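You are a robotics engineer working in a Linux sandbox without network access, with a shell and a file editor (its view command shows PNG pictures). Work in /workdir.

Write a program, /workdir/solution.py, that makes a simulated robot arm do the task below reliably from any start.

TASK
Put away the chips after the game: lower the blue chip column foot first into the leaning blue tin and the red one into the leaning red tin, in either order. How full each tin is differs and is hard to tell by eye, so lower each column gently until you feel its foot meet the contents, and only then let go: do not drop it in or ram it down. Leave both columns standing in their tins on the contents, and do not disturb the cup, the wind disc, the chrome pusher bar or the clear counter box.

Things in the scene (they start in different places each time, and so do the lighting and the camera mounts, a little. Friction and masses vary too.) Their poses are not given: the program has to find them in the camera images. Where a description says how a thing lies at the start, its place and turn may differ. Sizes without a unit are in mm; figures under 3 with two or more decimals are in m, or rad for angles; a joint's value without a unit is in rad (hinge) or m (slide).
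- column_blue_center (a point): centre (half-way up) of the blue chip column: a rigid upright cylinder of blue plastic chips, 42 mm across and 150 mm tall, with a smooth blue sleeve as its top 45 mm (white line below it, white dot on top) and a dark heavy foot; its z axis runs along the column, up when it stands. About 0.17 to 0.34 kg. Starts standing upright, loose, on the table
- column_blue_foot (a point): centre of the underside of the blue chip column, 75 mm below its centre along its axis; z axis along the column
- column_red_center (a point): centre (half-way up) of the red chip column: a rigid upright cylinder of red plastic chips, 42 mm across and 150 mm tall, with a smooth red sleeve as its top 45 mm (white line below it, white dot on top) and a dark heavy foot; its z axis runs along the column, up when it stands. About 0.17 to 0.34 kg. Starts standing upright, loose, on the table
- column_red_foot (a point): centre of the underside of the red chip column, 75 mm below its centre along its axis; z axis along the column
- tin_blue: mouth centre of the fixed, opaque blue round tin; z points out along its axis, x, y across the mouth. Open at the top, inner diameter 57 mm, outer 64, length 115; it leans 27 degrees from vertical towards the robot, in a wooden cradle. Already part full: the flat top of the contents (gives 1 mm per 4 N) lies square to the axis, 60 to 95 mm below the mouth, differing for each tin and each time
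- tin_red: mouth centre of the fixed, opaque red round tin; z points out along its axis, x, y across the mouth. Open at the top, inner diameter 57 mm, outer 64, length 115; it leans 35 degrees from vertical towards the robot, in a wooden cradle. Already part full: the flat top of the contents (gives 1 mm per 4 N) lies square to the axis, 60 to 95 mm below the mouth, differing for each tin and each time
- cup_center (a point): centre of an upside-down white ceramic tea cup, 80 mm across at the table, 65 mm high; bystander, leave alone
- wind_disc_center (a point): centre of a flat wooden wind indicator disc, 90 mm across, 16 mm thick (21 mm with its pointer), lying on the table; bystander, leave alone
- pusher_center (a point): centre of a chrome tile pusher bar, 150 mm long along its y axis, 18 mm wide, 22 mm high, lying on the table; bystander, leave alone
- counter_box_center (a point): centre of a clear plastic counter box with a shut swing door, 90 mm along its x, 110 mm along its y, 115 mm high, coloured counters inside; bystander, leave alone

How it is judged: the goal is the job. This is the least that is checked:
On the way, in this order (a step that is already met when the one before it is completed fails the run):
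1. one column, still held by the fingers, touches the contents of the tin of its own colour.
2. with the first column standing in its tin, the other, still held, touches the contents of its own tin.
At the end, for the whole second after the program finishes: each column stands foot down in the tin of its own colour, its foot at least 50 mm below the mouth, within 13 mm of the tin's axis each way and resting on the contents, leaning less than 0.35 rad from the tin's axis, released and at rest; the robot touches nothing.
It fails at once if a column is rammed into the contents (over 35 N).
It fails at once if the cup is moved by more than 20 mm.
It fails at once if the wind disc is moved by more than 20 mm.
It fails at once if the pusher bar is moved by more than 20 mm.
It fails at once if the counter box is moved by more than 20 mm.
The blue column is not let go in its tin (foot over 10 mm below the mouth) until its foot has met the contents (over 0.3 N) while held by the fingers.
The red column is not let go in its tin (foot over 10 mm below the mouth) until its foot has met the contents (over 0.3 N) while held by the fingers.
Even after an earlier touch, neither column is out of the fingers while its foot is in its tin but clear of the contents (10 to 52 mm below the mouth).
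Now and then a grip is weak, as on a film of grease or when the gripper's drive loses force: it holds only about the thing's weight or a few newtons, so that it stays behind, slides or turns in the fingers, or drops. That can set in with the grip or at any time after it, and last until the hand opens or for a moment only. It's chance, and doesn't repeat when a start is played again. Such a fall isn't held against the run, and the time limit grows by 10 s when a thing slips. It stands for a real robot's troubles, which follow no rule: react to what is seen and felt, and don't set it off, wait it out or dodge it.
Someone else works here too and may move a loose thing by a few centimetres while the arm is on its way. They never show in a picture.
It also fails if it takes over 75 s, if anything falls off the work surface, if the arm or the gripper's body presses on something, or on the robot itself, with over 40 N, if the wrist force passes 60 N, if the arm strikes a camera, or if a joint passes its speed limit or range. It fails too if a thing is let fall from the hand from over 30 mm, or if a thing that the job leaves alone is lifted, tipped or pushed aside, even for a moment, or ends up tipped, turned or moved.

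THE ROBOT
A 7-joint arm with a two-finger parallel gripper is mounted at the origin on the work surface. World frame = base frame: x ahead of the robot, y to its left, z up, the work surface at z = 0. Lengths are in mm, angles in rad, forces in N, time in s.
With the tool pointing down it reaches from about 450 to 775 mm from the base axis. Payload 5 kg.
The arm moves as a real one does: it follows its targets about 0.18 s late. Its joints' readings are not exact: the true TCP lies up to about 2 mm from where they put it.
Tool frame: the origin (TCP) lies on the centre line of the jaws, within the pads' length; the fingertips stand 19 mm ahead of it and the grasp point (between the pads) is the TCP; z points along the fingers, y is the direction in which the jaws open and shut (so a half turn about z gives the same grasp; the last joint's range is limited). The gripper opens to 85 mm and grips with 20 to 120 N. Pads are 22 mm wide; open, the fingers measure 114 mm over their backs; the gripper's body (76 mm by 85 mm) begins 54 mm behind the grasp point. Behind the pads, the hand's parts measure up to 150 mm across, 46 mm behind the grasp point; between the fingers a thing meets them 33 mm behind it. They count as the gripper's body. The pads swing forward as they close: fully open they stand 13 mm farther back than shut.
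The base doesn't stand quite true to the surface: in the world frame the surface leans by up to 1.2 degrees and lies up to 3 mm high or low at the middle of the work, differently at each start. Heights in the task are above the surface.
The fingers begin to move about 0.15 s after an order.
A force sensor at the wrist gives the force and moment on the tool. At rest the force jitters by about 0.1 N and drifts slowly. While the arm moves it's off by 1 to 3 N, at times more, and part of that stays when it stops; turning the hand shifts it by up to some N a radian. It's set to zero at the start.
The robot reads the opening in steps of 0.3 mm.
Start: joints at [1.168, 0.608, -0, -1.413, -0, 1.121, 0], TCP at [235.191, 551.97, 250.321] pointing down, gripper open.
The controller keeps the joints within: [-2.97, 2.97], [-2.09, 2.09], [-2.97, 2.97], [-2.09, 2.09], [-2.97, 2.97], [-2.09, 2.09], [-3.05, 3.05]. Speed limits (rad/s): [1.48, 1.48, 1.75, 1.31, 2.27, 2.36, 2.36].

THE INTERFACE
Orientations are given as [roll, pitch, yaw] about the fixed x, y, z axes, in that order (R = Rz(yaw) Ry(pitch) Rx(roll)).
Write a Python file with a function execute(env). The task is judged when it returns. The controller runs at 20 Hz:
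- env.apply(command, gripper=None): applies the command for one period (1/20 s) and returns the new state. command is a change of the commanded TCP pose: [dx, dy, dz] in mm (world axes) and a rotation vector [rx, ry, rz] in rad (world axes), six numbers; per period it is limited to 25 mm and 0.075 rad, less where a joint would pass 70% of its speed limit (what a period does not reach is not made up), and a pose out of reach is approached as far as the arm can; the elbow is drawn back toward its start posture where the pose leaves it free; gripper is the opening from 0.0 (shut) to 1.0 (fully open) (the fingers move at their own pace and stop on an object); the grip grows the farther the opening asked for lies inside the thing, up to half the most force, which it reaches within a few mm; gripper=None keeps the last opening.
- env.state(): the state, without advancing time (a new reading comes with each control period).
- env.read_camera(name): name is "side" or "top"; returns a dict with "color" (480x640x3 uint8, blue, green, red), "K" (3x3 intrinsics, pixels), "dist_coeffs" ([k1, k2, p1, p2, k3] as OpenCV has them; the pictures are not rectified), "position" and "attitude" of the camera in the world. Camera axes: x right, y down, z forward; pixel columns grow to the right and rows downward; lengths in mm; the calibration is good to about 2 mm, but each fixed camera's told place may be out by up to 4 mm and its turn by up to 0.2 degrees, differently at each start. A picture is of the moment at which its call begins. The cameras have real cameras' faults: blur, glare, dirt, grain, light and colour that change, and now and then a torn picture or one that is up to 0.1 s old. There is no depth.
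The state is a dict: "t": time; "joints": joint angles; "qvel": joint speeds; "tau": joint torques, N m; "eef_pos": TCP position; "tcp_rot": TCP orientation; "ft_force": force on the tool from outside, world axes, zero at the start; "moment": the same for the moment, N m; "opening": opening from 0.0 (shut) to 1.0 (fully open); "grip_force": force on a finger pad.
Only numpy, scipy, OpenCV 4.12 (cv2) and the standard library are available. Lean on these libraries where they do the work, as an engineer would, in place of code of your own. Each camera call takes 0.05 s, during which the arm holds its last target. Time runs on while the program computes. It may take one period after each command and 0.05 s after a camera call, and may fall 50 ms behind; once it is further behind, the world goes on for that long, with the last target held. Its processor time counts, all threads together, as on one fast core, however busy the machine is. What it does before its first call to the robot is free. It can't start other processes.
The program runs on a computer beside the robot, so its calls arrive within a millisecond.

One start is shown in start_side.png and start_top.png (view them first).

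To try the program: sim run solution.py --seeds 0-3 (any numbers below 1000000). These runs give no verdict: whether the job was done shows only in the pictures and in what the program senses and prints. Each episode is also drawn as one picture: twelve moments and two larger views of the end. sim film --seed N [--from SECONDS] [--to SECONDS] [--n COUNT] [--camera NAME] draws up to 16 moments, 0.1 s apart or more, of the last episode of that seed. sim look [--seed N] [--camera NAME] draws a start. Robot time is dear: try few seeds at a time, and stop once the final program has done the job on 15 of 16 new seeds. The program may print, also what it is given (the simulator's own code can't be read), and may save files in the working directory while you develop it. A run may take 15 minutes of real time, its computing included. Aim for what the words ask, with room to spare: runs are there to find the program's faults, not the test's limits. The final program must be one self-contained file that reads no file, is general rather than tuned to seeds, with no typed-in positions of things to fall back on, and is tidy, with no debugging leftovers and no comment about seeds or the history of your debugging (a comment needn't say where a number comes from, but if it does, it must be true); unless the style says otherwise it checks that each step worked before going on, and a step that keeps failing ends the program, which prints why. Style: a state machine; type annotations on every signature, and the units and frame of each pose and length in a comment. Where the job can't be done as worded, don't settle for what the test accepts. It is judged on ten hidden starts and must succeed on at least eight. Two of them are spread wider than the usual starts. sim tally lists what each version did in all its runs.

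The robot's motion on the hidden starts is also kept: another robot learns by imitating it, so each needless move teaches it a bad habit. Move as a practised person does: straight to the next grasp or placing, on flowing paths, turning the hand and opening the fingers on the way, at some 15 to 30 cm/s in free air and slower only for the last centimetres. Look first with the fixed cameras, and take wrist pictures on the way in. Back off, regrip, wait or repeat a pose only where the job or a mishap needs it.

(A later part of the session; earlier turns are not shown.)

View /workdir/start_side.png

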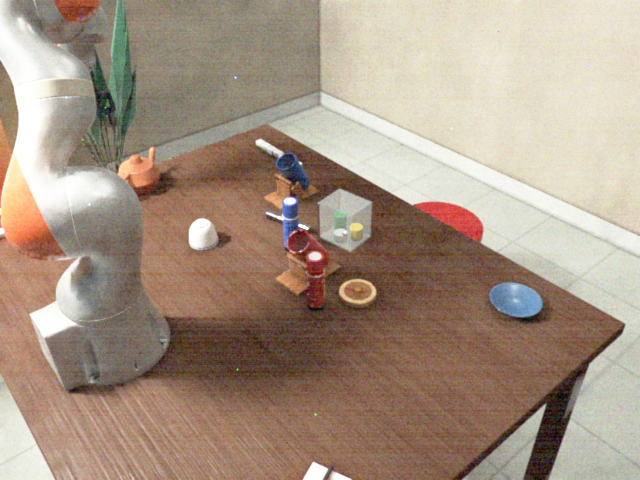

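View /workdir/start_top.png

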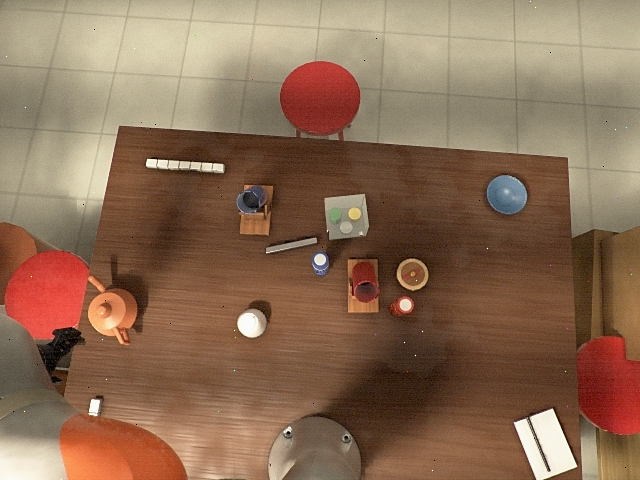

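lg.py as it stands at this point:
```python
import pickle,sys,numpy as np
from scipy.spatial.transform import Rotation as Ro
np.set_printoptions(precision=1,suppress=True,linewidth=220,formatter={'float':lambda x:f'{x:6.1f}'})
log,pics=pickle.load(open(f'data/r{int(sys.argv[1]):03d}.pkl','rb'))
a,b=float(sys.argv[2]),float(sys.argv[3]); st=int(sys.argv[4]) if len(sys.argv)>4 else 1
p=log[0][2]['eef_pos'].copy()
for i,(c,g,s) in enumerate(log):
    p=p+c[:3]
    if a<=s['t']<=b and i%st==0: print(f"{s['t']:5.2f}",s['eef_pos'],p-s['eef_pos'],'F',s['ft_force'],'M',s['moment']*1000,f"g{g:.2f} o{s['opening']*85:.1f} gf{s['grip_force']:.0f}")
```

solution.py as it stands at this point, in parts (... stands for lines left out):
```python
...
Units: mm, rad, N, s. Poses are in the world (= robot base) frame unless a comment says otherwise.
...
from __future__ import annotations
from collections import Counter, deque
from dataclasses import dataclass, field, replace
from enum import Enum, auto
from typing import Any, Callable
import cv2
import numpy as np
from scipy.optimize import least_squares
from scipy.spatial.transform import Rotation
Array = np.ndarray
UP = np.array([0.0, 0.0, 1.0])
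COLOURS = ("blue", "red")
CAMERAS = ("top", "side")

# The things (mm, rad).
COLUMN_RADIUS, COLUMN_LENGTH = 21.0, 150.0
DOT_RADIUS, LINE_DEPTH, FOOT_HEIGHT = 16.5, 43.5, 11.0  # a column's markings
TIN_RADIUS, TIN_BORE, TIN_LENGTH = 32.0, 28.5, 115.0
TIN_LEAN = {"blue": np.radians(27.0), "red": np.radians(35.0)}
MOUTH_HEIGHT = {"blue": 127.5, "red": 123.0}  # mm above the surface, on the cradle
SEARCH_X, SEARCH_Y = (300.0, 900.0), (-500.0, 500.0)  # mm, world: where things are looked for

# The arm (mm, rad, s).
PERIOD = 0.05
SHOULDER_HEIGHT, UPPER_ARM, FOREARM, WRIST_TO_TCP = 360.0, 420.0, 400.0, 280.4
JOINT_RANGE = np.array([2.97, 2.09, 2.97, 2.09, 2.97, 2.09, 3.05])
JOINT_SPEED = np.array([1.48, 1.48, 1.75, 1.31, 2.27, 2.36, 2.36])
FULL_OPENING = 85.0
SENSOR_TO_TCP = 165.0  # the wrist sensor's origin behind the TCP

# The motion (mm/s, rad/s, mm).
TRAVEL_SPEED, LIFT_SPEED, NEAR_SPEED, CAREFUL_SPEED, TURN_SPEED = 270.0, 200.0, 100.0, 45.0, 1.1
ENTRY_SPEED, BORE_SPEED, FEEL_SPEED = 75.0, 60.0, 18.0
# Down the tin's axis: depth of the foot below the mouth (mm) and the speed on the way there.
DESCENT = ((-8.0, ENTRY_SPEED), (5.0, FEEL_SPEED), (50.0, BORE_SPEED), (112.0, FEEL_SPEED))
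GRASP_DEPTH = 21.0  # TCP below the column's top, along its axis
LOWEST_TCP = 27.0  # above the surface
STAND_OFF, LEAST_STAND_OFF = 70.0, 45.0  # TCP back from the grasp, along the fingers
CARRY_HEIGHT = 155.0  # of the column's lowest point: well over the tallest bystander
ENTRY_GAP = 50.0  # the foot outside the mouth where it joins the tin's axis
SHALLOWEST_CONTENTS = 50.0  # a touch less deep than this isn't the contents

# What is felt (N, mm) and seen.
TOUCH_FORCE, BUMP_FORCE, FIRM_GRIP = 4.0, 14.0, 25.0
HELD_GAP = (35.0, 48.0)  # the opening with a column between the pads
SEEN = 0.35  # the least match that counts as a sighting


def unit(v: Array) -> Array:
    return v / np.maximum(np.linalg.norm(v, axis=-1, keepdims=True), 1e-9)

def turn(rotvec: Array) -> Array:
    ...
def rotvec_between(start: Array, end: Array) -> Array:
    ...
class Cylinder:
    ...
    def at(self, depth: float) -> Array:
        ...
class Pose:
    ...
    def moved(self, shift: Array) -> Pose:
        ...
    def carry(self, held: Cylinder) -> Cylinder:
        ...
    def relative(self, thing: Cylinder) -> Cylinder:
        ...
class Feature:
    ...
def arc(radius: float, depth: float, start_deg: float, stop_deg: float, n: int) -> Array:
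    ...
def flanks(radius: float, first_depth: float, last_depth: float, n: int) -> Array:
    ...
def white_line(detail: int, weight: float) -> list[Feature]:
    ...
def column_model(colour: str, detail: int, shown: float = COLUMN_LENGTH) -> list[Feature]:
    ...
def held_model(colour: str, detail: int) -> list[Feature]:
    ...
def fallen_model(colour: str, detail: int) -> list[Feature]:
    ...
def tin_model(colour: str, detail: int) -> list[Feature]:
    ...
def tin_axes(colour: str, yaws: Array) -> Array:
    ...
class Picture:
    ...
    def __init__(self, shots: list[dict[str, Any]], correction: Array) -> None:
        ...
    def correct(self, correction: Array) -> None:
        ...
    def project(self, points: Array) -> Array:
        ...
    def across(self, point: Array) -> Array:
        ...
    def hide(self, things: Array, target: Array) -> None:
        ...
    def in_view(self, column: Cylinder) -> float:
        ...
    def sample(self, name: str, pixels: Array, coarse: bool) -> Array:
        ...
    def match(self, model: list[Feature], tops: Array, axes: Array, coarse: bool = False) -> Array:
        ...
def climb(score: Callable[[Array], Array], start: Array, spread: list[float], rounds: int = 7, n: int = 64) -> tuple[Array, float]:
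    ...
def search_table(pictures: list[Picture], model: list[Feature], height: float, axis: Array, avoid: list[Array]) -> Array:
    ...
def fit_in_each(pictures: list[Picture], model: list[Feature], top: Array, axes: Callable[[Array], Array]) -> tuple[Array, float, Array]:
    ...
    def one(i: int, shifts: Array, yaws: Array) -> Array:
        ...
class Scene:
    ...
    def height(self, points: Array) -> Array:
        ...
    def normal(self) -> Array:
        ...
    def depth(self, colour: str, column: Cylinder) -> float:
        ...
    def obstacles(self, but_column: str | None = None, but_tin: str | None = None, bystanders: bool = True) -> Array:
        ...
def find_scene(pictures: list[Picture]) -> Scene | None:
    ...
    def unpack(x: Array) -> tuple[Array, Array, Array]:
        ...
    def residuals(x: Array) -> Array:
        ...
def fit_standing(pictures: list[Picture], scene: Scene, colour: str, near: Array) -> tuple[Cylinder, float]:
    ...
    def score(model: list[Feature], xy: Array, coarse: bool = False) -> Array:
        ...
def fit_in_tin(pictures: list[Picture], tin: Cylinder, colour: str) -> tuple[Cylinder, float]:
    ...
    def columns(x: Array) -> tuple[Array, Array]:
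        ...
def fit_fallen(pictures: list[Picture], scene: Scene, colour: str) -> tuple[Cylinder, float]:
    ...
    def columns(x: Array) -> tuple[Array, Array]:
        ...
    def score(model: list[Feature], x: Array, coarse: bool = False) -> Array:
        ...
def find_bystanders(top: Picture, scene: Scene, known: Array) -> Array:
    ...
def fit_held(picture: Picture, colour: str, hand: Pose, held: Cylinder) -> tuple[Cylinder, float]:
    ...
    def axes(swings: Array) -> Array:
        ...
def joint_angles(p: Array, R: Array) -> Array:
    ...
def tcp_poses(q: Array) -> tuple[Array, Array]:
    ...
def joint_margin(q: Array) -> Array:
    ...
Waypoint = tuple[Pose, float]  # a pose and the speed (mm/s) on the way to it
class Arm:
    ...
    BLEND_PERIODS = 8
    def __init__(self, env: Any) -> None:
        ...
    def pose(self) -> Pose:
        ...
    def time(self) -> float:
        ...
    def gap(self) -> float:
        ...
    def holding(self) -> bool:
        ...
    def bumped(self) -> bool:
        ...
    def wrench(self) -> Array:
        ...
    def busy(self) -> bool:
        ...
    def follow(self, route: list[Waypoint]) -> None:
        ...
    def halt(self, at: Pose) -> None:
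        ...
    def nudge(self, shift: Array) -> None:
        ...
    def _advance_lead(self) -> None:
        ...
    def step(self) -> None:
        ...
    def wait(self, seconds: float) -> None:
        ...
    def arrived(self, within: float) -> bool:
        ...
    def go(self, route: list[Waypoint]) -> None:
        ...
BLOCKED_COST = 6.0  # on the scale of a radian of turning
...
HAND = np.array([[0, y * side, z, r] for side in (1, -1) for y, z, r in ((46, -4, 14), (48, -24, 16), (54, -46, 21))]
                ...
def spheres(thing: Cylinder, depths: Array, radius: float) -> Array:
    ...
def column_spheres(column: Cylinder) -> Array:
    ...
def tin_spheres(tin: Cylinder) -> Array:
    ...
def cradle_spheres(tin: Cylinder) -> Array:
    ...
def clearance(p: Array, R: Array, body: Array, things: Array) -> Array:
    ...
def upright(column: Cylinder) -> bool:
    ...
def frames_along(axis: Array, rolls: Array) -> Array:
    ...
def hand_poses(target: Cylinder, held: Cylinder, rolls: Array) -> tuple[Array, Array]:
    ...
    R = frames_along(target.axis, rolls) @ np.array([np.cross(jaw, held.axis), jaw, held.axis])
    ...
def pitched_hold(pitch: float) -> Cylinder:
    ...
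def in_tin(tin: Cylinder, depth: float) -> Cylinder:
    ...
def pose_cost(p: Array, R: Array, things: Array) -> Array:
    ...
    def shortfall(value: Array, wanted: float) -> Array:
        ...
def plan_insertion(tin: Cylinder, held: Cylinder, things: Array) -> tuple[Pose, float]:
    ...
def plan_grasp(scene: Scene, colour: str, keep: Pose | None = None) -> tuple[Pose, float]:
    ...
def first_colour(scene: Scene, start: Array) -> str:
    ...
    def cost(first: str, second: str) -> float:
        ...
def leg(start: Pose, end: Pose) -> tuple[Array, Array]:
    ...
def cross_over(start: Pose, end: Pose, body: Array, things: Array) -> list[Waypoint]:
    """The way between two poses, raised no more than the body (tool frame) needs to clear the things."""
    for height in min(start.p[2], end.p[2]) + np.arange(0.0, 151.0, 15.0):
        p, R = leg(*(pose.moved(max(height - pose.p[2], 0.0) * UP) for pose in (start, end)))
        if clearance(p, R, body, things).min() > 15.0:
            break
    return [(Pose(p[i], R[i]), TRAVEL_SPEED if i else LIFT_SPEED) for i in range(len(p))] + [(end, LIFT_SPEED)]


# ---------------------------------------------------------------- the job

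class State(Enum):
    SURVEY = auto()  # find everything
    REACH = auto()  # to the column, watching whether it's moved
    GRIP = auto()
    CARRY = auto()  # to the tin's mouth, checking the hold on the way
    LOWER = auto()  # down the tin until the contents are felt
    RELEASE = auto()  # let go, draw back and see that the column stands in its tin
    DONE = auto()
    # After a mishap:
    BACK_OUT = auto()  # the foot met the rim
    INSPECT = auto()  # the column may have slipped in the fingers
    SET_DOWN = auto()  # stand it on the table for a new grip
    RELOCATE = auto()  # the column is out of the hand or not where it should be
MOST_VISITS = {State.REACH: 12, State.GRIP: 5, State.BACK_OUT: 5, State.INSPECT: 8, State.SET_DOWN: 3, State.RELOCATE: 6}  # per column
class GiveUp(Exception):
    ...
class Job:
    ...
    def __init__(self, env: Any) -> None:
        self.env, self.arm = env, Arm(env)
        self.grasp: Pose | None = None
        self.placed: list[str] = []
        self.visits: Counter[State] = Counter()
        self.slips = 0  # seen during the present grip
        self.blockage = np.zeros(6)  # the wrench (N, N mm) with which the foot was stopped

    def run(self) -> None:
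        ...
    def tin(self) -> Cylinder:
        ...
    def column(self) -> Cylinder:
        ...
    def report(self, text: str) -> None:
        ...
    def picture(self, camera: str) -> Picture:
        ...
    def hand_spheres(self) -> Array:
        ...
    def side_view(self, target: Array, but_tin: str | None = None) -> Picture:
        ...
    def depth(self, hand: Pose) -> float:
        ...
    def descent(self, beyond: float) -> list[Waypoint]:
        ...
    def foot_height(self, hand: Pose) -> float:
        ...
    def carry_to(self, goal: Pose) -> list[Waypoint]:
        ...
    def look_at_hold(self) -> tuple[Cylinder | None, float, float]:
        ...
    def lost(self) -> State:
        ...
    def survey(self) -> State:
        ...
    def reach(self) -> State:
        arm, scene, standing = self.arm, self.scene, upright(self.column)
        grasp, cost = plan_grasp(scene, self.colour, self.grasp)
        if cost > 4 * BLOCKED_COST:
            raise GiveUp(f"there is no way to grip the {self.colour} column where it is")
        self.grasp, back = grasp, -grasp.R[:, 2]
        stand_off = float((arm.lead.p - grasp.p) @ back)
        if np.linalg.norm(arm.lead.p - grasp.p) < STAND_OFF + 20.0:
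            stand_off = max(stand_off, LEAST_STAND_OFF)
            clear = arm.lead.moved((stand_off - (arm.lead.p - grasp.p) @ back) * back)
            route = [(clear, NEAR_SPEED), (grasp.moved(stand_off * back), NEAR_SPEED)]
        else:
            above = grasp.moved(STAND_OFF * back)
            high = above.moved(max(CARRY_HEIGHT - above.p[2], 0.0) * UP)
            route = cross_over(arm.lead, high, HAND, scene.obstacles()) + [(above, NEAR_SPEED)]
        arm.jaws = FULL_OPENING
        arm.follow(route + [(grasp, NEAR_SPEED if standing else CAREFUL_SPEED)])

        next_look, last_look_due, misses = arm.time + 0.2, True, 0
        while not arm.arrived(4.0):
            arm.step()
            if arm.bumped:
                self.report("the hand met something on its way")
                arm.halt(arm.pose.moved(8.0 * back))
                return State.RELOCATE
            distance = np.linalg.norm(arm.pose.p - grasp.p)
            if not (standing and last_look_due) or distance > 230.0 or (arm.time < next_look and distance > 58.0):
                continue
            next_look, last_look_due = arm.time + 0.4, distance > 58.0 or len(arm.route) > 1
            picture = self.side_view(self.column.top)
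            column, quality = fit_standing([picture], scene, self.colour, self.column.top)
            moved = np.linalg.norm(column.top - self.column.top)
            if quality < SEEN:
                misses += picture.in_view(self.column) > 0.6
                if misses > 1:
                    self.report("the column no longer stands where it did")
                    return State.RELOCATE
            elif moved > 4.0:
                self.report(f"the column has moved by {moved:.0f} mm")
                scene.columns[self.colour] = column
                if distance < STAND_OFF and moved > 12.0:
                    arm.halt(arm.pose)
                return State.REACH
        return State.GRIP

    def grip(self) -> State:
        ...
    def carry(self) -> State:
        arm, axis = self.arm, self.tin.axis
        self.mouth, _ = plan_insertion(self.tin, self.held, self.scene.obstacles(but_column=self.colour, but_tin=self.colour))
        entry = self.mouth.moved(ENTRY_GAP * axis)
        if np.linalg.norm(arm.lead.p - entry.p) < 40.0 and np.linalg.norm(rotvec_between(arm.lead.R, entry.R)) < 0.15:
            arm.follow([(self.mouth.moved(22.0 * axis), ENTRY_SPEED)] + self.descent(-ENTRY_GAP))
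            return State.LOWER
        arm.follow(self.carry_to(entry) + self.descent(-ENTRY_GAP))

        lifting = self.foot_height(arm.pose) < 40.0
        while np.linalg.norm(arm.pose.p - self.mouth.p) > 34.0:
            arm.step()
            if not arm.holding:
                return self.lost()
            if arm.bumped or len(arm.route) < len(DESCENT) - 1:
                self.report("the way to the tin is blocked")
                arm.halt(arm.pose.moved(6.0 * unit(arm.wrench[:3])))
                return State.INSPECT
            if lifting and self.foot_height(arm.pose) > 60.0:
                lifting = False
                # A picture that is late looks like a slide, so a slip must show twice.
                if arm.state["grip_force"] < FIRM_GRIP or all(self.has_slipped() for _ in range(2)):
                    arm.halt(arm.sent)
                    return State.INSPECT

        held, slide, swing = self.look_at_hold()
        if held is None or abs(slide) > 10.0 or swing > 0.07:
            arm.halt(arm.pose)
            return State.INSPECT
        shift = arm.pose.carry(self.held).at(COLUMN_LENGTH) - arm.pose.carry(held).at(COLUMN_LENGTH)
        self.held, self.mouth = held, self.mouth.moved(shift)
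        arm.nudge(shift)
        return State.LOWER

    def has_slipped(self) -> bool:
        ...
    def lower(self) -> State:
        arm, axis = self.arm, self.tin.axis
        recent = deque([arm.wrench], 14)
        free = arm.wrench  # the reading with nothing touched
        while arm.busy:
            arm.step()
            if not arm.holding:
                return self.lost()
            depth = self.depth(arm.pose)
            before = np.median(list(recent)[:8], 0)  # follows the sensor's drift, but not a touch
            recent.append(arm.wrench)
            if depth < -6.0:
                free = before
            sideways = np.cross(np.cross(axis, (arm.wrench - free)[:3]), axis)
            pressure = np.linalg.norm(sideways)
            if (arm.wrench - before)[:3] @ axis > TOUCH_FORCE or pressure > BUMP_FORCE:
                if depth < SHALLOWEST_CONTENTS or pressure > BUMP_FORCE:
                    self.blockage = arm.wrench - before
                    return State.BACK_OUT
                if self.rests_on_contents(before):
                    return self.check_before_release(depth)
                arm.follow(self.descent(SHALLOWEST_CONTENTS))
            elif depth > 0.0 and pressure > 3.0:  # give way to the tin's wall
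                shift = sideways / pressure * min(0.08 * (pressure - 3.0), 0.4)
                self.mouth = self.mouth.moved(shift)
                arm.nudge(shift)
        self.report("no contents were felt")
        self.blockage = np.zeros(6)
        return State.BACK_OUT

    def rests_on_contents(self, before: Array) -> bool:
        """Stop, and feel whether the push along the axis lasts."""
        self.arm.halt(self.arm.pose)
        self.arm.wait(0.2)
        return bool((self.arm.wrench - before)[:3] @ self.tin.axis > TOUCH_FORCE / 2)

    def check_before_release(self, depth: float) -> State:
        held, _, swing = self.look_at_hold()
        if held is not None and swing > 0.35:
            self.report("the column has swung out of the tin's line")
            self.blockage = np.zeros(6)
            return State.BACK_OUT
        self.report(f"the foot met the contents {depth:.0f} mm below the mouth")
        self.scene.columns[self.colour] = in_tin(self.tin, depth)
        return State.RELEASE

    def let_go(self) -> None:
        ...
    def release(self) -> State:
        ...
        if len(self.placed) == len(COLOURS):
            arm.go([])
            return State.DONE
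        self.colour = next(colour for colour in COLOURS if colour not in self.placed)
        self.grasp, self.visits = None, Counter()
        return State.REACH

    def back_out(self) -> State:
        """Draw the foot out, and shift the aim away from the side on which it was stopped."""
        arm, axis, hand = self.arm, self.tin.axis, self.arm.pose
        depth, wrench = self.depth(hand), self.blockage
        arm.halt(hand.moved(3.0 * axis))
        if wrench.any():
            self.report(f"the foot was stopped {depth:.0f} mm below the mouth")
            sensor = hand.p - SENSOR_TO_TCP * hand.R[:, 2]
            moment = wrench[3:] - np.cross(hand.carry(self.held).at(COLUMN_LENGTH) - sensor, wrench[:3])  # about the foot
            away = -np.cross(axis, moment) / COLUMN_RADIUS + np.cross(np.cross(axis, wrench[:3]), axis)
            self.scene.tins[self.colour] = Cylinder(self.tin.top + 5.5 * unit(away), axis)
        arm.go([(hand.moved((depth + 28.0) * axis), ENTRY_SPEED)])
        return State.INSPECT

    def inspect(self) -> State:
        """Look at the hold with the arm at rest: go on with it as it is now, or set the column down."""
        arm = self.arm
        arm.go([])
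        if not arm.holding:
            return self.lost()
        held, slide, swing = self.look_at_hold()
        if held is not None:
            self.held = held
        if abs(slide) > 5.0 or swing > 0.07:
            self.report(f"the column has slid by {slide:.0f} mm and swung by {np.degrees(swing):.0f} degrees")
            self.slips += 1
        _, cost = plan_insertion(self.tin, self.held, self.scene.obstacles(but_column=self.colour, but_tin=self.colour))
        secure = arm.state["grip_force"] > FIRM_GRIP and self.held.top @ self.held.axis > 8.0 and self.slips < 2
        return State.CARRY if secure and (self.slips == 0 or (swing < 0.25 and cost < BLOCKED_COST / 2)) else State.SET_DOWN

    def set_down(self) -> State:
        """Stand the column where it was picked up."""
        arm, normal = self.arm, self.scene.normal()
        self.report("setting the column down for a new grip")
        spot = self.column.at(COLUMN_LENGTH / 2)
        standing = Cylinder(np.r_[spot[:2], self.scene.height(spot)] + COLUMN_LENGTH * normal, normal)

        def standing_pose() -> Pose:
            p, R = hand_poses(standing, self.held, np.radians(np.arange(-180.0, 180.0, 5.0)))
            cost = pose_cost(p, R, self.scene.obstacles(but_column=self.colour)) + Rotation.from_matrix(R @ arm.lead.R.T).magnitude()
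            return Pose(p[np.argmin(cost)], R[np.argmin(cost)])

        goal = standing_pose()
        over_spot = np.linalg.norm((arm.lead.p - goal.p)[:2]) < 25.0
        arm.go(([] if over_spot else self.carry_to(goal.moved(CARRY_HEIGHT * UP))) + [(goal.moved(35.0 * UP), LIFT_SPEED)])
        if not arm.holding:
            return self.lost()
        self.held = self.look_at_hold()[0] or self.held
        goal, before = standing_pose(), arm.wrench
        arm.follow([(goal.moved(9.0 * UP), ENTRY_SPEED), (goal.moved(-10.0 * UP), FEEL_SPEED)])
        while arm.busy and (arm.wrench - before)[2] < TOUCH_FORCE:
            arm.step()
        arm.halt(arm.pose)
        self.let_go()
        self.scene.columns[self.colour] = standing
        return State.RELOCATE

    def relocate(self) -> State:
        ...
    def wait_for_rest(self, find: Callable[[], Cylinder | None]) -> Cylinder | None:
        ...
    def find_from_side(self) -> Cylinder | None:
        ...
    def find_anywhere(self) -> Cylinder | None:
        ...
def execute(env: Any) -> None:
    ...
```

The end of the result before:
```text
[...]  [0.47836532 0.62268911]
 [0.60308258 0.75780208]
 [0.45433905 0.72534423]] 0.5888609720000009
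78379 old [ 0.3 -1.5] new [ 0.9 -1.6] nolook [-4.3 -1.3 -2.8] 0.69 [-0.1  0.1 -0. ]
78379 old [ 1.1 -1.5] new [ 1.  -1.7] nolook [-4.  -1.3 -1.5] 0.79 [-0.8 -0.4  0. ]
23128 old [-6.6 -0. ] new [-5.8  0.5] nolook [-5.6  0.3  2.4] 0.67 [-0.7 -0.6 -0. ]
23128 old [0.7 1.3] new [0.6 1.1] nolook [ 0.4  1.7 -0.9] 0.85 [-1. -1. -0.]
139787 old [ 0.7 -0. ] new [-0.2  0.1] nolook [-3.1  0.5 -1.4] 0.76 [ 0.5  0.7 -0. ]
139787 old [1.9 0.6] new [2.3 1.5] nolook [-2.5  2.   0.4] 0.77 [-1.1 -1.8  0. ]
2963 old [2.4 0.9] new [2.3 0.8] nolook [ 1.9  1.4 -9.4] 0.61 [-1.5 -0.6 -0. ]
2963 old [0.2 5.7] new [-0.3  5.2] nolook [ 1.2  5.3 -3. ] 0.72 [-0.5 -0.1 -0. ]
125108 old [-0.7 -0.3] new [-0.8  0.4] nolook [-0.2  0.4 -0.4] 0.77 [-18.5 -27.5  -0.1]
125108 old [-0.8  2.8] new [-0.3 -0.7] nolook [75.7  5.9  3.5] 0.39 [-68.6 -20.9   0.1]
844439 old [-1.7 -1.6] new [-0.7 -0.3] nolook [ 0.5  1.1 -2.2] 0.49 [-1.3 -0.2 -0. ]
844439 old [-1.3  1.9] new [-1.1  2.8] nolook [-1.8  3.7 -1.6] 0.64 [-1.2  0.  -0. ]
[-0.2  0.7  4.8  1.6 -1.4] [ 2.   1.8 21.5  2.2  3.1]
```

```bash
cd /workdir; cat > ed.py <<'E'
class Ed:
    def __enter__(s): s.s=open('solution.py').read(); return s
    def __call__(s,a,b):
        assert s.s.count(a)==1,(s.s.count(a),a)
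        s.s=s.s.replace(a,b)
    def between(s,a,b): return s.s[s.s.index(a):s.s.index(b,s.s.index(a))]
    def __exit__(s,t,*a):
        if t is None: open('solution.py','w').write(s.s)
E
python3 - <<'E'
from ed import Ed
with Ed() as r:
    r('{"blue": 127.5, "red": 123.0}','{"blue": 129.5, "red": 125.0}')
    r('abs(slide) > 10.0 or swing > 0.07:','slide > 8.0 or swing > 0.07:')
    r('''        shift = arm.pose.carry(self.held)''','''        held = Cylinder(held.at(-slide), held.axis)  # along the axis, a late picture is worse than none
        shift = arm.pose.carry(self.held)''')
E
cat > inj_rim.txt <<'E'
_sv=Job.survey
def _survey(self):
    r=_sv(self); rng=np.random.default_rng(int(self.scene.tins['red'].top[0]*100))
    for c,t in self.scene.tins.items():
        a=rng.uniform(0,6.28);fr=frames_along(t.axis,np.zeros(1))[0]
        off=11*(np.cos(a)*fr[:,0]+np.sin(a)*fr[:,1]);print('inject',c,off.round(1));t.top=t.top+off
    return r
Job.survey=_survey
_bo=Job.back_out
def _back(self):
    t=self.tin.top.copy();w=self.blockage;h=self.arm.pose;ax=self.tin.axis
    for L in (125,145,165,185,205):
        m=w[3:]-np.cross(h.carry(self.held).at(150)-(h.p-L*h.R[:,2]),w[:3]);print('   L',L,(-np.cross(ax,m)/(w[:3]@ax)).round(0))
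    r=_bo(self);print('   step',(self.tin.top-t).round(1),w.round(1));return r
Job.back_out=_back
E
cat solution.py inj_rim.txt wrap.txt > dev.py; sim run dev.py --seeds 11,15,16 | grep -v drawn
```

```text
seed 11: stopped at 26.72 s: the force at the wrist passed 60 N (26.72 s, 0.27 s of it while the program computed)
  peaks (forces smoothed over 0.04 s; joint_speed as a share of its limit): {'wrist_N': 61.48, 'joint_speed': 0.6}
  printed:
    log 599898
    inject blue [  2.9 -10.3   2.5]
    inject red [-4.3  9.3 -4. ]
       L 125 [ 19. -20.  15.]
       L 145 [ 11. -20.  10.]
       L 165 [  3. -21.   4.]
       L 185 [ -5. -21.  -1.]
       L 205 [-13. -21.  -7.]
      7.5 s  red: the foot was stopped -1 mm below the mouth
       step [ 0.7 -5.4  1. ] [  -6.4   -0.     9.2   63.1 1008.1   23.3]
     12.5 s  red: the foot met the contents 82 mm below the mouth
     13.2 s  red: the column stands in its tin
       L 125 [38.  5. 19.]
       L 145 [29.  8. 13.]
       L 165 [19. 11.  8.]
       L 185 [ 9. 15.  3.]
       L 205 [-1. 18. -2.]
     20.3 s  blue: the foot was stopped 1 mm below the mouth
       step [4.3 2.9 1.9] [ -16.     6.5   34.7 1232.  4067.9 -174.2]
       L 125 [43.  6. 21.]
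       L 145 [34.  9. 16.]
       L 165 [24. 13. 11.]
       L 185 [14. 16.  6.]
       L 205 [ 5. 20.  0.]
     22.4 s  blue: the foot was stopped 1 mm below the mouth
       step [4.4 2.6 1.9] [ -11.4    5.    24.9  955.3 3033.1 -154.6]
       L 125 [36.  7. 17.]
       L 145 [26. 10. 12.]
       L 165 [15. 14.  6.]
       L 185 [ 5. 17.  1.]
       L 205 [-5. 21. -5.]
     24.5 s  blue: the foot was stopped 1 mm below the mouth
       step [3.7 3.8 1.5] [ -12.8    5.2   25.7  961.2 3151.4 -159.4]
       L 125 [34.  3. 17.]
       L 145 [24.  6. 11.]
       L 165 [13.  9.  6.]
       L 185 [ 3. 12.  0.]
       L 205 [-7. 15. -5.]
     26.7 s  blue: the foot was stopped 2 mm below the mouth
seed 15: stopped at 7.75 s: the force at the wrist passed 60 N (7.75 s, 0.24 s of it while the program computed)
  peaks (forces smoothed over 0.04 s; joint_speed as a share of its limit): {'wrist_N': 61.52, 'joint_speed': 0.41}
  printed:
    log 303270
    inject blue [-1.4 10.8 -1.6]
    inject red [-7.4 -6.5 -5. ]
       L 125 [32.  9. 22.]
       L 145 [26. 11. 18.]
       L 165 [19. 12. 13.]
       L 185 [13. 14.  9.]
       L 205 [ 7. 16.  4.]
      7.7 s  red: the foot was stopped 2 mm below the mouth
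seed 16: stopped at 20.54 s: the force at the wrist passed 60 N (20.54 s, 0.31 s of it while the program computed)
  peaks (forces smoothed over 0.04 s; joint_speed as a share of its limit): {'wrist_N': 64.13, 'joint_speed': 0.34}; upsets: ['column_blue was moved 20 mm at 2.3 s']
  printed:
    log 350731
    inject blue [  3.4 -10.2   2.1]
    inject red [ 6.3 -8.4  3.2]
      2.6 s  blue: the column has moved by 20 mm
       L 125 [24. 12. 12.]
       L 145 [20. 15.  9.]
       L 165 [15. 17.  7.]
       L 185 [11. 20.  5.]
       L 205 [ 6. 22.  2.]
      7.9 s  blue: the foot was stopped -1 mm below the mouth
       step [3.3 4.2 1.5] [ -14.6    4.8   29.5  612.7 1848.8   61.1]
       L 125 [ 7. 12.  3.]
       L 145 [ 1. 14. -0.]
       L 165 [-6. 16. -4.]
       L 185 [-12.  19.  -7.]
       L 205 [-19.  21. -11.]
      9.9 s  blue: the foot was stopped 0 mm below the mouth
       step [-2.1  4.9 -1.3] [ -12.     2.9   18.3  349.4 1543.5   17.2]
     14.2 s  blue: the foot met the contents 69 mm below the mouth
     15.0 s  blue: the column stands in its tin
       L 125 [13. 14. 11.]
       L 145 [ 9. 15.  8.]
       L 165 [ 4. 15.  5.]
       L 185 [-1. 16.  2.]
       L 205 [-5. 17. -1.]
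     20.5 s  red: the foot was stopped -7 mm below the mouth
3 run
```

```bash
cd /workdir; python3 lg.py 303270 6.5 8;echo; python3 lg.py 599898 19.6 21;echo; python3 lg.py 350731 19.8 21
```

```text
 6.54 [ 448.9 -153.0  261.1] [   3.6  -17.1   -7.6] F [  -0.8   -0.7   -1.4] M [ -85.0  219.8   -7.9] g0.00 o40.7 gf61
 6.59 [ 449.8 -158.8  259.1] [   4.8  -11.5   -8.6] F [  -1.0   -1.4   -0.8] M [ -65.5  225.5  -18.7] g0.00 o40.7 gf61
 6.64 [ 450.9 -163.0  256.7] [   5.8   -7.4   -9.3] F [  -0.8   -1.8   -2.3] M [ -74.2  241.8  -10.7] g0.00 o40.7 gf61
 6.69 [ 452.4 -165.8  254.0] [   6.5   -4.7   -9.8] F [  -0.5   -1.3   -1.1] M [ -39.4  240.8   -8.2] g0.00 o40.7 gf61
 6.74 [ 454.2 -167.6  251.3] [   6.9   -3.0  -10.1] F [  -0.1   -0.9   -1.5] M [ -10.9  242.7  -12.7] g0.00 o40.7 gf61
 6.79 [ 456.1 -168.7  248.4] [   7.0   -1.9  -10.1] F [  -0.8   -0.3   -1.9] M [   2.4  230.4   -5.1] g0.00 o40.7 gf61
 6.89 [ 459.7 -169.8  243.0] [   5.1   -0.8   -7.2] F [  -0.1   -0.1   -1.3] M [  42.6  211.8   -5.5] g0.00 o40.7 gf61
 6.94 [ 461.2 -170.1  240.9] [   5.2   -0.6   -7.4] F [  -0.3   -0.2   -1.7] M [  23.9  243.2   -7.4] g0.00 o40.7 gf61
 6.99 [ 462.7 -170.4  238.8] [   5.1   -0.5   -7.2] F [  -0.6   -0.1   -1.3] M [  38.2  236.8   -7.0] g0.00 o40.7 gf61
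 7.04 [ 464.1 -170.5  236.6] [   4.8   -0.4   -6.8] F [  -0.3   -0.3   -1.2] M [  35.8  234.4   -1.7] g0.00 o40.7 gf61
 7.09 [ 465.5 -170.6  234.6] [   4.3   -0.3   -6.1] F [   0.3    0.3   -1.8] M [  26.2  232.0   -3.6] g0.00 o40.7 gf61
 7.14 [ 466.8 -170.7  232.7] [   3.8   -0.3   -5.3] F [   0.1   -0.3   -1.9] M [  49.3  222.4   -2.8] g0.00 o40.7 gf61
 7.19 [ 467.9 -170.8  231.0] [   3.2   -0.3   -4.5] F [   0.7   -0.6   -2.0] M [  38.2  216.1   -1.1] g0.00 o40.7 gf61
 7.24 [ 468.9 -170.9  229.6] [   2.7   -0.2   -3.8] F [   0.4   -0.5   -1.5] M [  40.6  232.4   -9.6] g0.00 o40.7 gf61
 7.29 [ 469.8 -170.9  228.4] [   2.4   -0.2   -3.3] F [  -0.3   -0.7   -1.1] M [  38.0  223.8   -5.4] g0.00 o40.7 gf61
 7.34 [ 470.5 -171.0  227.3] [   2.2   -0.2   -3.0] F [  -0.3   -0.0   -1.5] M [  27.3  218.4   12.5] g0.00 o40.7 gf61
 7.39 [ 471.1 -171.0  226.4] [   2.1   -0.2   -2.8] F [   0.0   -0.6   -1.5] M [  45.4  222.9   -1.0] g0.00 o40.7 gf61
 7.44 [ 471.7 -171.1  225.5] [   2.0   -0.1   -2.7] F [  -0.2    0.0   -1.6] M [  40.1  223.5    5.3] g0.00 o40.7 gf61
 7.49 [ 472.3 -171.1  224.7] [   2.0   -0.1   -2.6] F [   0.0   -0.2   -1.3] M [  41.8  231.8   -2.1] g0.00 o40.7 gf61
 7.54 [ 472.8 -171.1  223.9] [   2.0   -0.1   -2.6] F [  -0.4   -0.2   -0.8] M [  42.7  217.6   -2.4] g0.00 o40.7 gf61
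 7.59 [ 473.3 -171.1  223.2] [   2.2   -0.1   -2.9] F [  -0.1   -0.4   -1.5] M [  36.3  230.7    0.9] g0.00 o40.7 gf61
 7.64 [ 473.9 -171.2  222.3] [   2.5   -0.1   -3.3] F [  -0.2   -0.4   -1.7] M [  31.4  231.6    2.8] g0.00 o40.7 gf61
 7.69 [ 474.3 -171.1  221.6] [   3.1   -0.2   -4.0] F [ -21.3    3.7   37.3] M [ 552.9 3442.6  -24.7] g0.00 o40.7 gf65
 7.74 [ 474.6 -171.2  221.1] [  -2.2    0.1    3.3] F [ -38.5    6.8   69.9] M [1070.9 6118.8  -19.6] g0.00 o40.7 gf68

19.62 [ 388.6  121.4  264.5] [   3.7   -0.8   -8.3] F [  -0.2   -0.2   -2.1] M [ -30.0 -152.4    1.0] g0.00 o40.7 gf61
19.67 [ 389.7  121.2  262.1] [   3.4   -0.7   -7.9] F [  -0.1   -0.1   -2.5] M [ -28.9 -161.5   -2.0] g0.00 o40.7 gf61
19.72 [ 390.7  121.0  259.8] [   3.1   -0.7   -7.2] F [  -0.4   -0.2   -2.5] M [ -28.9 -170.4   -0.5] g0.00 o40.7 gf61
19.77 [ 391.6  120.8  257.6] [   2.7   -0.6   -6.3] F [   0.5   -0.2   -2.9] M [ -33.9 -165.7   -6.3] g0.00 o40.7 gf61
19.82 [ 392.4  120.6  255.6] [   2.2   -0.5   -5.4] F [   0.1   -0.4   -3.1] M [ -30.0 -167.7   -0.7] g0.00 o40.7 gf61
19.87 [ 393.1  120.4  253.9] [   1.8   -0.5   -4.5] F [  -0.3   -0.1   -3.0] M [ -27.1 -168.8   -3.4] g0.00 o40.7 gf61
19.92 [ 393.7  120.3  252.4] [   1.6   -0.4   -3.9] F [   0.1   -0.4   -2.4] M [ -26.1 -166.2    0.6] g0.00 o40.7 gf61
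19.97 [ 394.2  120.1  251.1] [   1.6   -0.3   -3.4] F [  -0.4   -0.1   -2.9] M [ -33.4 -158.7    6.6] g0.00 o40.7 gf61
20.02 [ 394.6  120.0  250.1] [   1.5   -0.3   -3.1] F [  -0.2   -0.0   -2.6] M [ -29.3 -163.3   -0.5] g0.00 o40.7 gf61
20.07 [ 395.0  119.9  249.1] [   1.5   -0.3   -3.0] F [  -0.7   -0.5   -2.5] M [ -31.9 -157.9    0.1] g0.00 o40.7 gf61
20.12 [ 395.4  119.8  248.2] [   1.5   -0.3   -2.9] F [   0.2    0.2   -2.8] M [ -33.1 -158.0    4.4] g0.00 o40.7 gf61
20.17 [ 395.8  119.7  247.3] [   1.5   -0.3   -2.8] F [   0.0    0.1   -2.8] M [ -30.2 -154.0   -0.3] g0.00 o40.7 gf61
20.22 [ 396.2  119.7  246.5] [   1.6   -0.3   -3.0] F [  -0.0    0.6   -2.3] M [ -26.3 -157.6    5.7] g0.00 o40.7 gf61
20.27 [ 396.7  119.6  245.6] [   1.8   -0.3   -3.4] F [  -0.1    0.5   -2.1] M [ -34.7 -150.0    5.0] g0.00 o40.7 gf61
20.32 [ 396.8  119.6  244.8] [   2.4   -0.5   -4.1] F [ -16.1    6.3   32.0] M [1202.5 3901.9 -174.8] g0.00 o40.7 gf64
20.37 [ 396.6  119.8  244.3] [  -1.3    0.1    3.6] F [ -28.9   10.5   59.2] M [1813.4 7098.7 -345.3] g0.00 o40.7 gf67
20.42 [ 396.4  119.9  244.5] [  -1.6    0.1    4.2] F [ -15.0    4.0   30.1] M [ 495.6 3597.5 -231.8] g0.00 o40.7 gf64
20.47 [ 396.6  119.8  245.3] [  -2.3    0.4    4.7] F [   0.8    0.2   -3.5] M [  75.8 -274.7    7.8] g0.00 o40.7 gf61
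20.52 [ 396.1  119.8  246.4] [  -2.7    0.5    5.2] F [  -0.1    0.0   -2.5] M [ -46.7 -206.2    4.1] g0.00 o40.7 gf61
20.57 [ 395.3  119.9  247.9] [  -2.9    0.6    5.9] F [   0.3   -0.0   -2.5] M [ -29.8 -171.3    1.8] g0.00 o40.7 gf61
20.62 [ 394.5  120.1  249.5] [  -3.3    0.7    6.8] F [  -0.2   -0.7   -3.1] M [ -30.6 -162.7   -7.5] g0.00 o40.7 gf61
20.67 [ 393.5  120.3  251.3] [  -3.9    0.7    7.9] F [  -0.3    0.0   -2.8] M [ -27.5 -167.2    4.4] g0.00 o40.7 gf61
20.72 [ 392.5  120.5  253.4] [  -4.3    0.8    8.7] F [  -0.7    0.1   -3.8] M [ -39.4 -165.5    1.8] g0.00 o40.7 gf61
20.77 [ 391.3  120.7  255.8] [  -4.3    0.9    8.9] F [  -0.3    0.1   -3.0] M [ -32.5 -164.9   -0.7] g0.00 o40.7 gf61
20.82 [ 390.0  120.9  258.3] [  -4.1    0.8    8.5] F [  -0.5   -0.1   -2.7] M [ -25.8 -156.3   -1.0] g0.00 o40.7 gf61
20.87 [ 388.8  121.2  260.8] [  -3.8    0.7    7.7] F [  -0.6   -0.4   -2.6] M [ -29.6 -153.0   -0.7] g0.00 o40.7 gf61
20.92 [ 387.7  121.4  263.1] [  -3.2    0.6    6.6] F [  -0.6    0.2   -2.7] M [ -27.3 -141.0    3.7] g0.00 o40.7 gf61
20.97 [ 386.6  121.6  265.1] [  -2.6    0.5    5.4] F [  -0.7    0.5   -1.9] M [ -30.7 -143.1    3.1] g0.00 o40.7 gf61

19.81 [ 490.6  170.1  269.4] [   6.2   15.5   -7.7] F [  -0.6    1.8   -3.8] M [ -24.0  712.9   23.2] g0.00 o40.4 gf63
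19.86 [ 492.3  175.4  267.2] [   6.6   10.7   -8.6] F [  -1.4    1.3   -3.9] M [ -18.9  744.0   19.5] g0.00 o40.4 gf63
19.91 [ 494.1  179.2  264.9] [   6.9    7.3   -9.3] F [  -1.0    0.9   -2.8] M [ -63.3  722.4   24.8] g0.00 o40.4 gf63
19.96 [ 496.0  181.9  262.3] [   7.1    5.1   -9.8] F [  -0.8    0.5   -3.3] M [ -72.2  738.3   14.2] g0.00 o40.4 gf63
20.01 [ 498.0  183.7  259.5] [   7.2    3.7  -10.0] F [   0.0    1.2   -3.3] M [-102.5  753.2   -5.0] g0.00 o40.4 gf63
20.11 [ 501.7  185.8  254.1] [   5.3    1.9   -7.3] F [  -0.5   -0.0   -3.2] M [-143.2  754.3  -11.8] g0.00 o40.4 gf63
20.16 [ 503.2  186.4  251.9] [   5.4    1.6   -7.6] F [  -0.8    0.4   -3.3] M [-146.5  756.6  -17.0] g0.00 o40.4 gf63
20.21 [ 504.7  186.9  249.8] [   5.3    1.4   -7.5] F [   0.1    0.5   -3.7] M [-126.1  760.4  -16.1] g0.00 o40.4 gf63
20.26 [ 506.2  187.4  247.5] [   5.0    1.2   -7.1] F [   0.0    0.3   -3.9] M [-153.9  745.2  -11.2] g0.00 o40.4 gf63
20.31 [ 507.6  187.7  245.4] [   4.6    1.0   -6.5] F [   0.2   -0.2   -2.5] M [-165.4  757.9  -18.9] g0.00 o40.4 gf63
20.36 [ 509.0  188.0  243.4] [   4.1    0.9   -5.8] F [   0.1    0.0   -3.1] M [-157.4  738.3   -9.5] g0.00 o40.4 gf63
20.41 [ 510.2  188.3  241.5] [   3.5    0.7   -4.9] F [  -0.3    0.2   -3.1] M [-163.9  746.6  -14.6] g0.00 o40.4 gf63
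20.46 [ 511.2  188.5  239.9] [   2.9    0.6   -4.1] F [  -0.0    0.4   -3.6] M [-161.0  747.3  -14.8] g0.00 o40.4 gf63
20.51 [ 511.9  188.7  238.6] [   2.7    0.5   -3.5] F [ -38.3   -1.8   50.5] M [-103.2 4294.1  163.6] g0.00 o40.4 gf69
```

```bash
cd /workdir; cat > t9.py <<'E'
import pickle,numpy as np,glob
from solution import *
np.set_printoptions(precision=1,suppress=True,linewidth=200)
for k in (78379,23128,139787,2963,125108,844439):
    log,pics=pickle.load(open(f'data/r{k:03d}.pkl','rb'))
    S=[l[2] for l in log];g=[i for i in range(1,len(S)) if S[i]['grip_force']>40>=S[i-1]['grip_force']]
    for i in g:
        seg=S[i+110:i+400];R=Rotation.from_euler('xyz',seg[50]['tcp_rot']).as_matrix()
        ax=Rotation.from_euler('xyz',S[i]['tcp_rot']).as_matrix().T@UP
        F=np.array([s['ft_force'] for s in seg])@R;M=np.array([s['moment'] for s in seg])@R*1000
        M-=np.median(M,0);F-=np.median(F,0);m=np.abs(M[:,0])>150
        lever=-(M[m,0]@M[m,0])/(M[m,0]@F[m,1]);print(k,m.sum(),round(lever),'L',round(lever+127*ax[2]))
log,pics=pickle.load(open('data/r350731.pkl','rb'))
print([(round(l[2]['t'],2),round(l[2]['opening']*85,1),round(l[2]['grip_force'])) for l in log if 17.3<l[2]['t']<19.5])
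sc=find_scene([Picture([c for n,s,c in pics[:6] if n==kk],np.zeros(6)) for kk in CAMERAS])
pose=lambda s:Pose(s['eef_pos'],Rotation.from_euler('xyz',s['tcp_rot']).as_matrix())
s=[l[2] for l in log if l[2]['t']>16 and l[2]['grip_force']>40][0];held=pose(s).relative(sc.columns['red']);print(held,sc.tins)
for n,st,c in pics:
    if st['t']>s['t']: print(st['t'],fit_held(Picture([c],sc.corrections['side']),'red',pose(st),held))
E
python3 t9.py
```

```text
78379 21 308 L 191
78379 30 302 L 179
23128 41 310 L 187
23128 24 313 L 190
139787 20 283 L 172
139787 24 290 L 168
2963 18 317 L 194
2963 118 329 L 206
125108 22 311 L 193
125108 42 312 L 189
844439 26 311 L 188
844439 35 305 L 187
[(17.31, 65.9, 0), (17.36, 58.9, 0), (17.41, 51.4, 0), (17.46, 43.6, 0), (17.51, 40.7, 59), (17.56, 40.7, 59), (17.61, 40.7, 61), (17.66, 40.7, 61), (17.71, 40.7, 61), (17.76, 40.7, 61), (17.81, 40.7, 61), (17.86, 40.7, 61), (17.91, 40.7, 61), (17.96, 40.7, 61), (18.01, 40.7, 61), (18.06, 40.7, 61), (18.11, 40.7, 61), (18.16, 40.7, 61), (18.26, 40.7, 61), (18.31, 41.2, 30), (18.36, 41.2, 26), (18.41, 40.4, 63), (18.46, 40.4, 62), (18.51, 40.4, 62), (18.56, 40.4, 62), (18.61, 40.4, 63), (18.66, 40.4, 63), (18.71, 40.4, 63), (18.76, 40.4, 63), (18.81, 40.4, 63), (18.86, 40.4, 63), (18.91, 40.4, 63), (18.96, 40.4, 63), (19.01, 40.4, 63), (19.06, 40.4, 63), (19.11, 40.4, 63), (19.16, 40.4, 63), (19.21, 40.4, 63), (19.26, 40.4, 63), (19.31, 40.4, 63), (19.36, 40.4, 63), (19.41, 40.4, 63), (19.46, 40.4, 63)]
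Cylinder(top=array([ -5.4,   0.1, -20.1]), axis=array([-0.3, -0. , -1. ])) {'blue': Cylinder(top=array([ 674.6, -159.8,  131.3]), axis=array([-0.5,  0. ,  0.9])), 'red': Cylinder(top=array([582.7, 213. , 124. ]), axis=array([-0.6, -0.1,  0.8]))}
18.1583 (Cylinder(top=array([ -5.5,  -0.1, -19.5]), axis=array([-0.3, -0. , -1. ])), 0.6855441108345985)
20.0083 (Cylinder(top=array([ -4.8,   0. , -14. ]), axis=array([-0.3, -0. , -1. ])), 0.6894854456186295)
```

```bash
cd /workdir; python3 lg.py 23128 8.2 8.6; python3 lg.py 350731 18.1 18.6; cat > scan.py <<'E'
import pickle,glob,sys,numpy as np
for f in sys.argv[1:] or sorted(glob.glob('data/r*.pkl')):
    log,_=pickle.load(open(f,'rb'));n=0;out=[]
    for (c,g,s),(_,_,s0) in zip(log[1:],log):
        n=n+1 if g==0 and (n or s['grip_force']>5) else 0
        if n>3 and (abs(s['grip_force']-s0['grip_force'])>4 or abs(s['opening']-s0['opening'])>.001): out.append((round(s['t'],2),round(s['opening']*85,1),round(s['grip_force'])))
    if out:print(f,out[:10])
E
python3 scan.py
```

```text
 8.21 [ 543.4 -297.7  232.4] [   2.0   -0.2   -3.6] F [   0.3   -0.3   -2.8] M [  22.8  442.6   -0.5] g0.00 o40.7 gf61
 8.26 [ 543.9 -297.7  231.3] [   1.8   -0.2   -3.1] F [   0.8    0.4   -3.0] M [  34.3  422.7   -7.8] g0.00 o40.7 gf61
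 8.31 [ 544.4 -297.7  230.3] [   1.6   -0.2   -2.7] F [   0.7   -0.1   -3.0] M [  25.9  423.1   -6.5] g0.00 o40.7 gf61
 8.36 [ 544.9 -297.7  229.4] [   1.3   -0.1   -2.2] F [   1.0   -0.2   -2.8] M [  20.5  413.1  -11.5] g0.00 o40.7 gf61
 8.41 [ 545.3 -297.8  228.6] [   1.0   -0.1   -1.7] F [   1.9    0.1   -3.2] M [ -28.3  170.0  -31.0] g0.00 o40.7 gf60
 8.46 [ 545.7 -297.8  228.0] [   0.8   -0.1   -1.2] F [   1.5    0.1   -2.8] M [  19.8  154.1  -15.6] g0.00 o40.4 gf61
 8.51 [ 545.9 -297.8  227.6] [   0.5   -0.1   -0.7] F [   1.3   -0.2   -2.5] M [   2.7  157.6  -18.7] g0.00 o40.4 gf61
 8.56 [ 546.1 -297.8  227.3] [   0.3   -0.1   -0.4] F [   1.7    0.3   -2.5] M [  17.3  160.6  -19.2] g0.00 o40.4 gf61
18.11 [ 458.3 -111.1  182.4] [  -0.2    0.0   33.5] F [  -2.1   -0.3   -3.2] M [  88.8 -428.0  -12.9] g0.00 o40.7 gf61
18.16 [ 458.4 -111.2  192.0] [  -0.3    0.1   34.0] F [  -0.3   -1.5   -3.4] M [  72.3 -398.2  -15.7] g0.00 o40.7 gf61
18.26 [ 458.5 -111.2  210.1] [  -0.4    0.1   25.9] F [   1.0   -0.7   -3.2] M [  67.4 -424.4    0.8] g0.00 o40.7 gf61
18.31 [ 458.4 -111.2  217.5] [  -0.3    0.1   28.5] F [  -0.4    0.2   -3.2] M [  96.2 -407.3  -21.4] g0.00 o41.2 gf30
18.36 [ 458.3 -111.1  225.3] [  -0.2    0.8   30.1] F [  -0.4    0.1   -2.2] M [  84.6 -366.6  -22.8] g0.00 o41.2 gf26
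18.41 [ 458.4 -111.0  233.7] [   0.1    3.1   29.8] F [   0.2   -0.6   -2.5] M [ 108.1 -382.8  -20.2] g0.00 o40.4 gf63
18.46 [ 458.4 -110.4  242.2] [   0.4    6.7   28.0] F [  -0.9   -0.6   -3.0] M [  29.2 -412.5   -7.9] g0.00 o40.4 gf62
18.51 [ 458.6 -109.0  250.5] [   0.8   11.1   25.1] F [  -1.4   -1.8   -2.5] M [ -12.2 -401.1   13.5] g0.00 o40.4 gf62
18.56 [ 458.9 -106.5  258.2] [   1.3   16.1   21.5] F [   0.2   -1.6   -1.5] M [ -40.2 -375.4   18.2] g0.00 o40.4 gf62
data/r23128.pkl [(8.46, 40.4, 61)]
data/r303270.pkl [(7.69, 40.7, 65)]
data/r350731.pkl [(18.31, 41.2, 30), (18.36, 41.2, 26), (18.41, 40.4, 63), (20.51, 40.4, 69)]
data/r599898.pkl [(5.17, 40.7, 53), (6.27, 40.4, 62)]
data/r662397.pkl [(5.37, 41.5, 15), (5.47, 40.4, 61)]
```

```bash
cd /workdir; python3 - <<'E'
from ed import Ed
with Ed() as r:
    r('SENSOR_TO_TCP = 165.0','SENSOR_TO_TCP = 189.0')
    r('ENTRY_SPEED, BORE_SPEED, FEEL_SPEED = 75.0, 60.0, 18.0','ENTRY_SPEED, BORE_SPEED, FEEL_SPEED = 75.0, 55.0, 18.0\nHARD_TOUCH_SPEED = 10.0  # where the foot may meet something that doesn\'t give: the rim, the table')
    r('((-8.0, ENTRY_SPEED), (5.0, FEEL_SPEED),','((-8.0, ENTRY_SPEED), (6.0, HARD_TOUCH_SPEED),')
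    r('''held = Cylinder(held.at(-slide), held.axis)  # along the axis, a late picture is worse than none''','''held = Cylinder(held.at(-min(slide, 0.0)), held.axis)  # it only seems to rise in a picture that is late''')
    r('''                # A picture that is late looks like a slide, so a slip must show twice.
                if arm.state["grip_force"] < FIRM_GRIP or all(self.has_slipped() for _ in range(2)):''','''                # On the way up a picture that is late looks like a slide, so a slip must show twice.
                if arm.state["grip_force"] < FIRM_GRIP or all(self.has_slipped() for _ in range(2)):''')
    r('''                if depth < SHALLOWEST_CONTENTS or pressure > BUMP_FORCE:
                    self.blockage = arm.wrench - before
                    return State.BACK_OUT
''','''                if depth < SHALLOWEST_CONTENTS or pressure > BUMP_FORCE:
                    self.report(f"the foot was stopped {depth:.0f} mm below the mouth")
                    if depth < 15.0 or pressure > BUMP_FORCE:
                        self.aim_away_from(arm.wrench - before)
                    return State.BACK_OUT
''')
    r('''            elif depth > 0.0 and pressure''','''            elif depth < -2.0 and (abs((arm.wrench - recent[-3])[3:] @ arm.pose.R[:, 1]) > SWING_MOMENT or arm.state["grip_force"] < FIRM_GRIP):
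                self.report("the column was felt to slip before the mouth")
                return State.BACK_OUT
            elif depth > 0.0 and pressure''')
    r('recent = deque([arm.wrench], 14)','recent = deque([arm.wrench] * 3, 14)')
    r('''        self.report("no contents were felt")
        self.blockage = np.zeros(6)
        return State.BACK_OUT
''','''        self.report("no contents were felt")
        return State.BACK_OUT

    def aim_away_from(self, wrench: Array) -> None:
        """Shift the tin's believed place away from the side on which a wrench (N, N mm) met the foot."""
        hand, axis = self.arm.pose, self.tin.axis
        lever = hand.carry(self.held).at(COLUMN_LENGTH) - (hand.p - SENSOR_TO_TCP * hand.R[:, 2])
        about_foot = wrench[3:] - np.cross(lever, wrench[:3])
        away = np.cross(about_foot, axis) / COLUMN_RADIUS + np.cross(np.cross(axis, wrench[:3]), axis)
        self.scene.tins[self.colour] = Cylinder(self.tin.top + 5.5 * unit(away), axis)
''')
    r('''tin's line")
            self.blockage = np.zeros(6)
''','''tin's line")
''')
    r('''        self.blockage = np.zeros(6)  # the wrench (N, N mm) with which the foot was stopped
''','')
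    r(r.between('    def back_out','    def inspect'),'''    def back_out(self) -> State:
        arm, axis, hand = self.arm, self.tin.axis, self.arm.pose
        arm.halt(hand.moved(RECOIL * axis))
        arm.go([(hand.moved(max(self.depth(hand) + 25.0, RECOIL) * axis), ENTRY_SPEED)])
        return State.INSPECT

''')
    r('SHALLOWEST_CONTENTS = 50.0','RECOIL = 9.0  # ordered at once on a hard touch, since the arm follows late\nSHALLOWEST_CONTENTS = 50.0')
    r('HELD_GAP = (','SWING_MOMENT = 90.0  # N mm: a jump in the moment that tells of a column swinging in the pads\nHELD_GAP = (')
    r('(goal.moved(-10.0 * UP), FEEL_SPEED)])','(goal.moved(-10.0 * UP), HARD_TOUCH_SPEED)])')
    r('''        arm.halt(arm.pose)
        self.let_go()
''','''        arm.halt(arm.pose.moved(1.5 * UP))
        self.let_go()
''')
    r('arm.halt(arm.pose.moved(8.0 * back))','arm.halt(arm.pose.moved(RECOIL * unit(arm.wrench[:3])))')
    r('arm.halt(arm.pose.moved(6.0 * unit(arm.wrench[:3])))','arm.halt(arm.pose.moved(RECOIL * unit(arm.wrench[:3])))')
    r("# the foot met the rim","# the foot was stopped early, or the column slipped at the mouth")
s=open('inj_rim.txt').read();s=s[:s.index('_bo=')].replace('off=11','off=10')+'''_aa=Job.aim_away_from
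def _a(self,w):
    t=self.tin.top.copy();_aa(self,w);print('   step',(self.tin.top-t).round(1),w[:3].round())
Job.aim_away_from=_a
'''
open('inj_rim.txt','w').write(s)
E
cat solution.py inj_rim.txt wrap.txt > dev.py; sim run dev.py --seeds 11,15,16 | grep -v drawn
```

```text
seed 11: ran (34.13 s, 0.33 s of it while the program computed)
  peaks (forces smoothed over 0.04 s; joint_speed as a share of its limit): {'wrist_N': 24.68, 'joint_speed': 0.6}
  printed:
    log 5757
    inject blue [ 2.7 -9.4  2.3]
    inject red [-3.9  8.5 -3.6]
      8.1 s  red: the foot was stopped 0 mm below the mouth
       step [ 4.  -2.2  3. ] [-10.   1.  20.]
     10.3 s  red: the foot was stopped -0 mm below the mouth
       step [ 1.6 -5.   1.6] [-8. -0. 13.]
     15.9 s  red: the foot met the contents 82 mm below the mouth
     16.6 s  red: the column stands in its tin
     23.9 s  blue: the foot was stopped 1 mm below the mouth
       step [ 0.5  5.5 -0.3] [-6.  2. 13.]
     26.2 s  blue: the foot was stopped 1 mm below the mouth
       step [-2.2  4.8 -1.6] [-4.  1.  6.]
     31.4 s  blue: the foot met the contents 76 mm below the mouth
     32.2 s  blue: the column stands in its tin
seed 15: ran (29.1 s, 0.25 s of it while the program computed)
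  peaks (forces smoothed over 0.04 s; joint_speed as a share of its limit): {'wrist_N': 18.52, 'joint_speed': 0.58}
  printed:
    log 65889
    inject blue [-1.3  9.8 -1.5]
    inject red [-6.7 -5.9 -4.5]
      8.1 s  red: the foot was stopped 1 mm below the mouth
       step [3.2 4.  2.1] [-2.  0.  4.]
     12.9 s  red: the foot met the contents 68 mm below the mouth
     13.7 s  red: the column stands in its tin
     19.9 s  blue: the foot was stopped -0 mm below the mouth
       step [ 3.3 -4.   2. ] [-7. -1. 15.]
     22.0 s  blue: the foot was stopped -1 mm below the mouth
       step [-4.3 -2.9 -1.9] [-3.  0.  6.]
     26.4 s  blue: the foot met the contents 60 mm below the mouth
     27.1 s  blue: the column stands in its tin
seed 16: ran (40.73 s, 0.28 s of it while the program computed)
  peaks (forces smoothed over 0.04 s; joint_speed as a share of its limit): {'wrist_N': 23.44, 'joint_speed': 0.34}; upsets: ['column_blue was moved 20 mm at 2.3 s']
  printed:
    log 44750
    inject blue [ 3.1 -9.3  1.9]
    inject red [ 5.7 -7.7  2.9]
      2.6 s  blue: the column has moved by 20 mm
      7.1 s  blue: the column has slid by 7 mm and swung by 11 degrees
      7.4 s  blue: the column was felt to slip before the mouth
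      7.8 s  blue: the column has slid by -5 mm and swung by 1 degrees
      7.8 s  blue: setting the column down for a new grip
     13.2 s  blue: found the column standing
     18.2 s  blue: the column was felt to slip before the mouth
     20.2 s  blue: the foot was stopped 0 mm below the mouth
       step [ 0.1  5.5 -0.2] [-10.   3.  18.]
     25.0 s  blue: the foot met the contents 69 mm below the mouth
     25.8 s  blue: the column stands in its tin
     32.0 s  red: the foot was stopped 0 mm below the mouth
       step [-2.   5.1 -0.7] [-13.  -1.  17.]
     38.0 s  red: the foot met the contents 90 mm below the mouth
     38.8 s  red: the column stands in its tin
3 run
```

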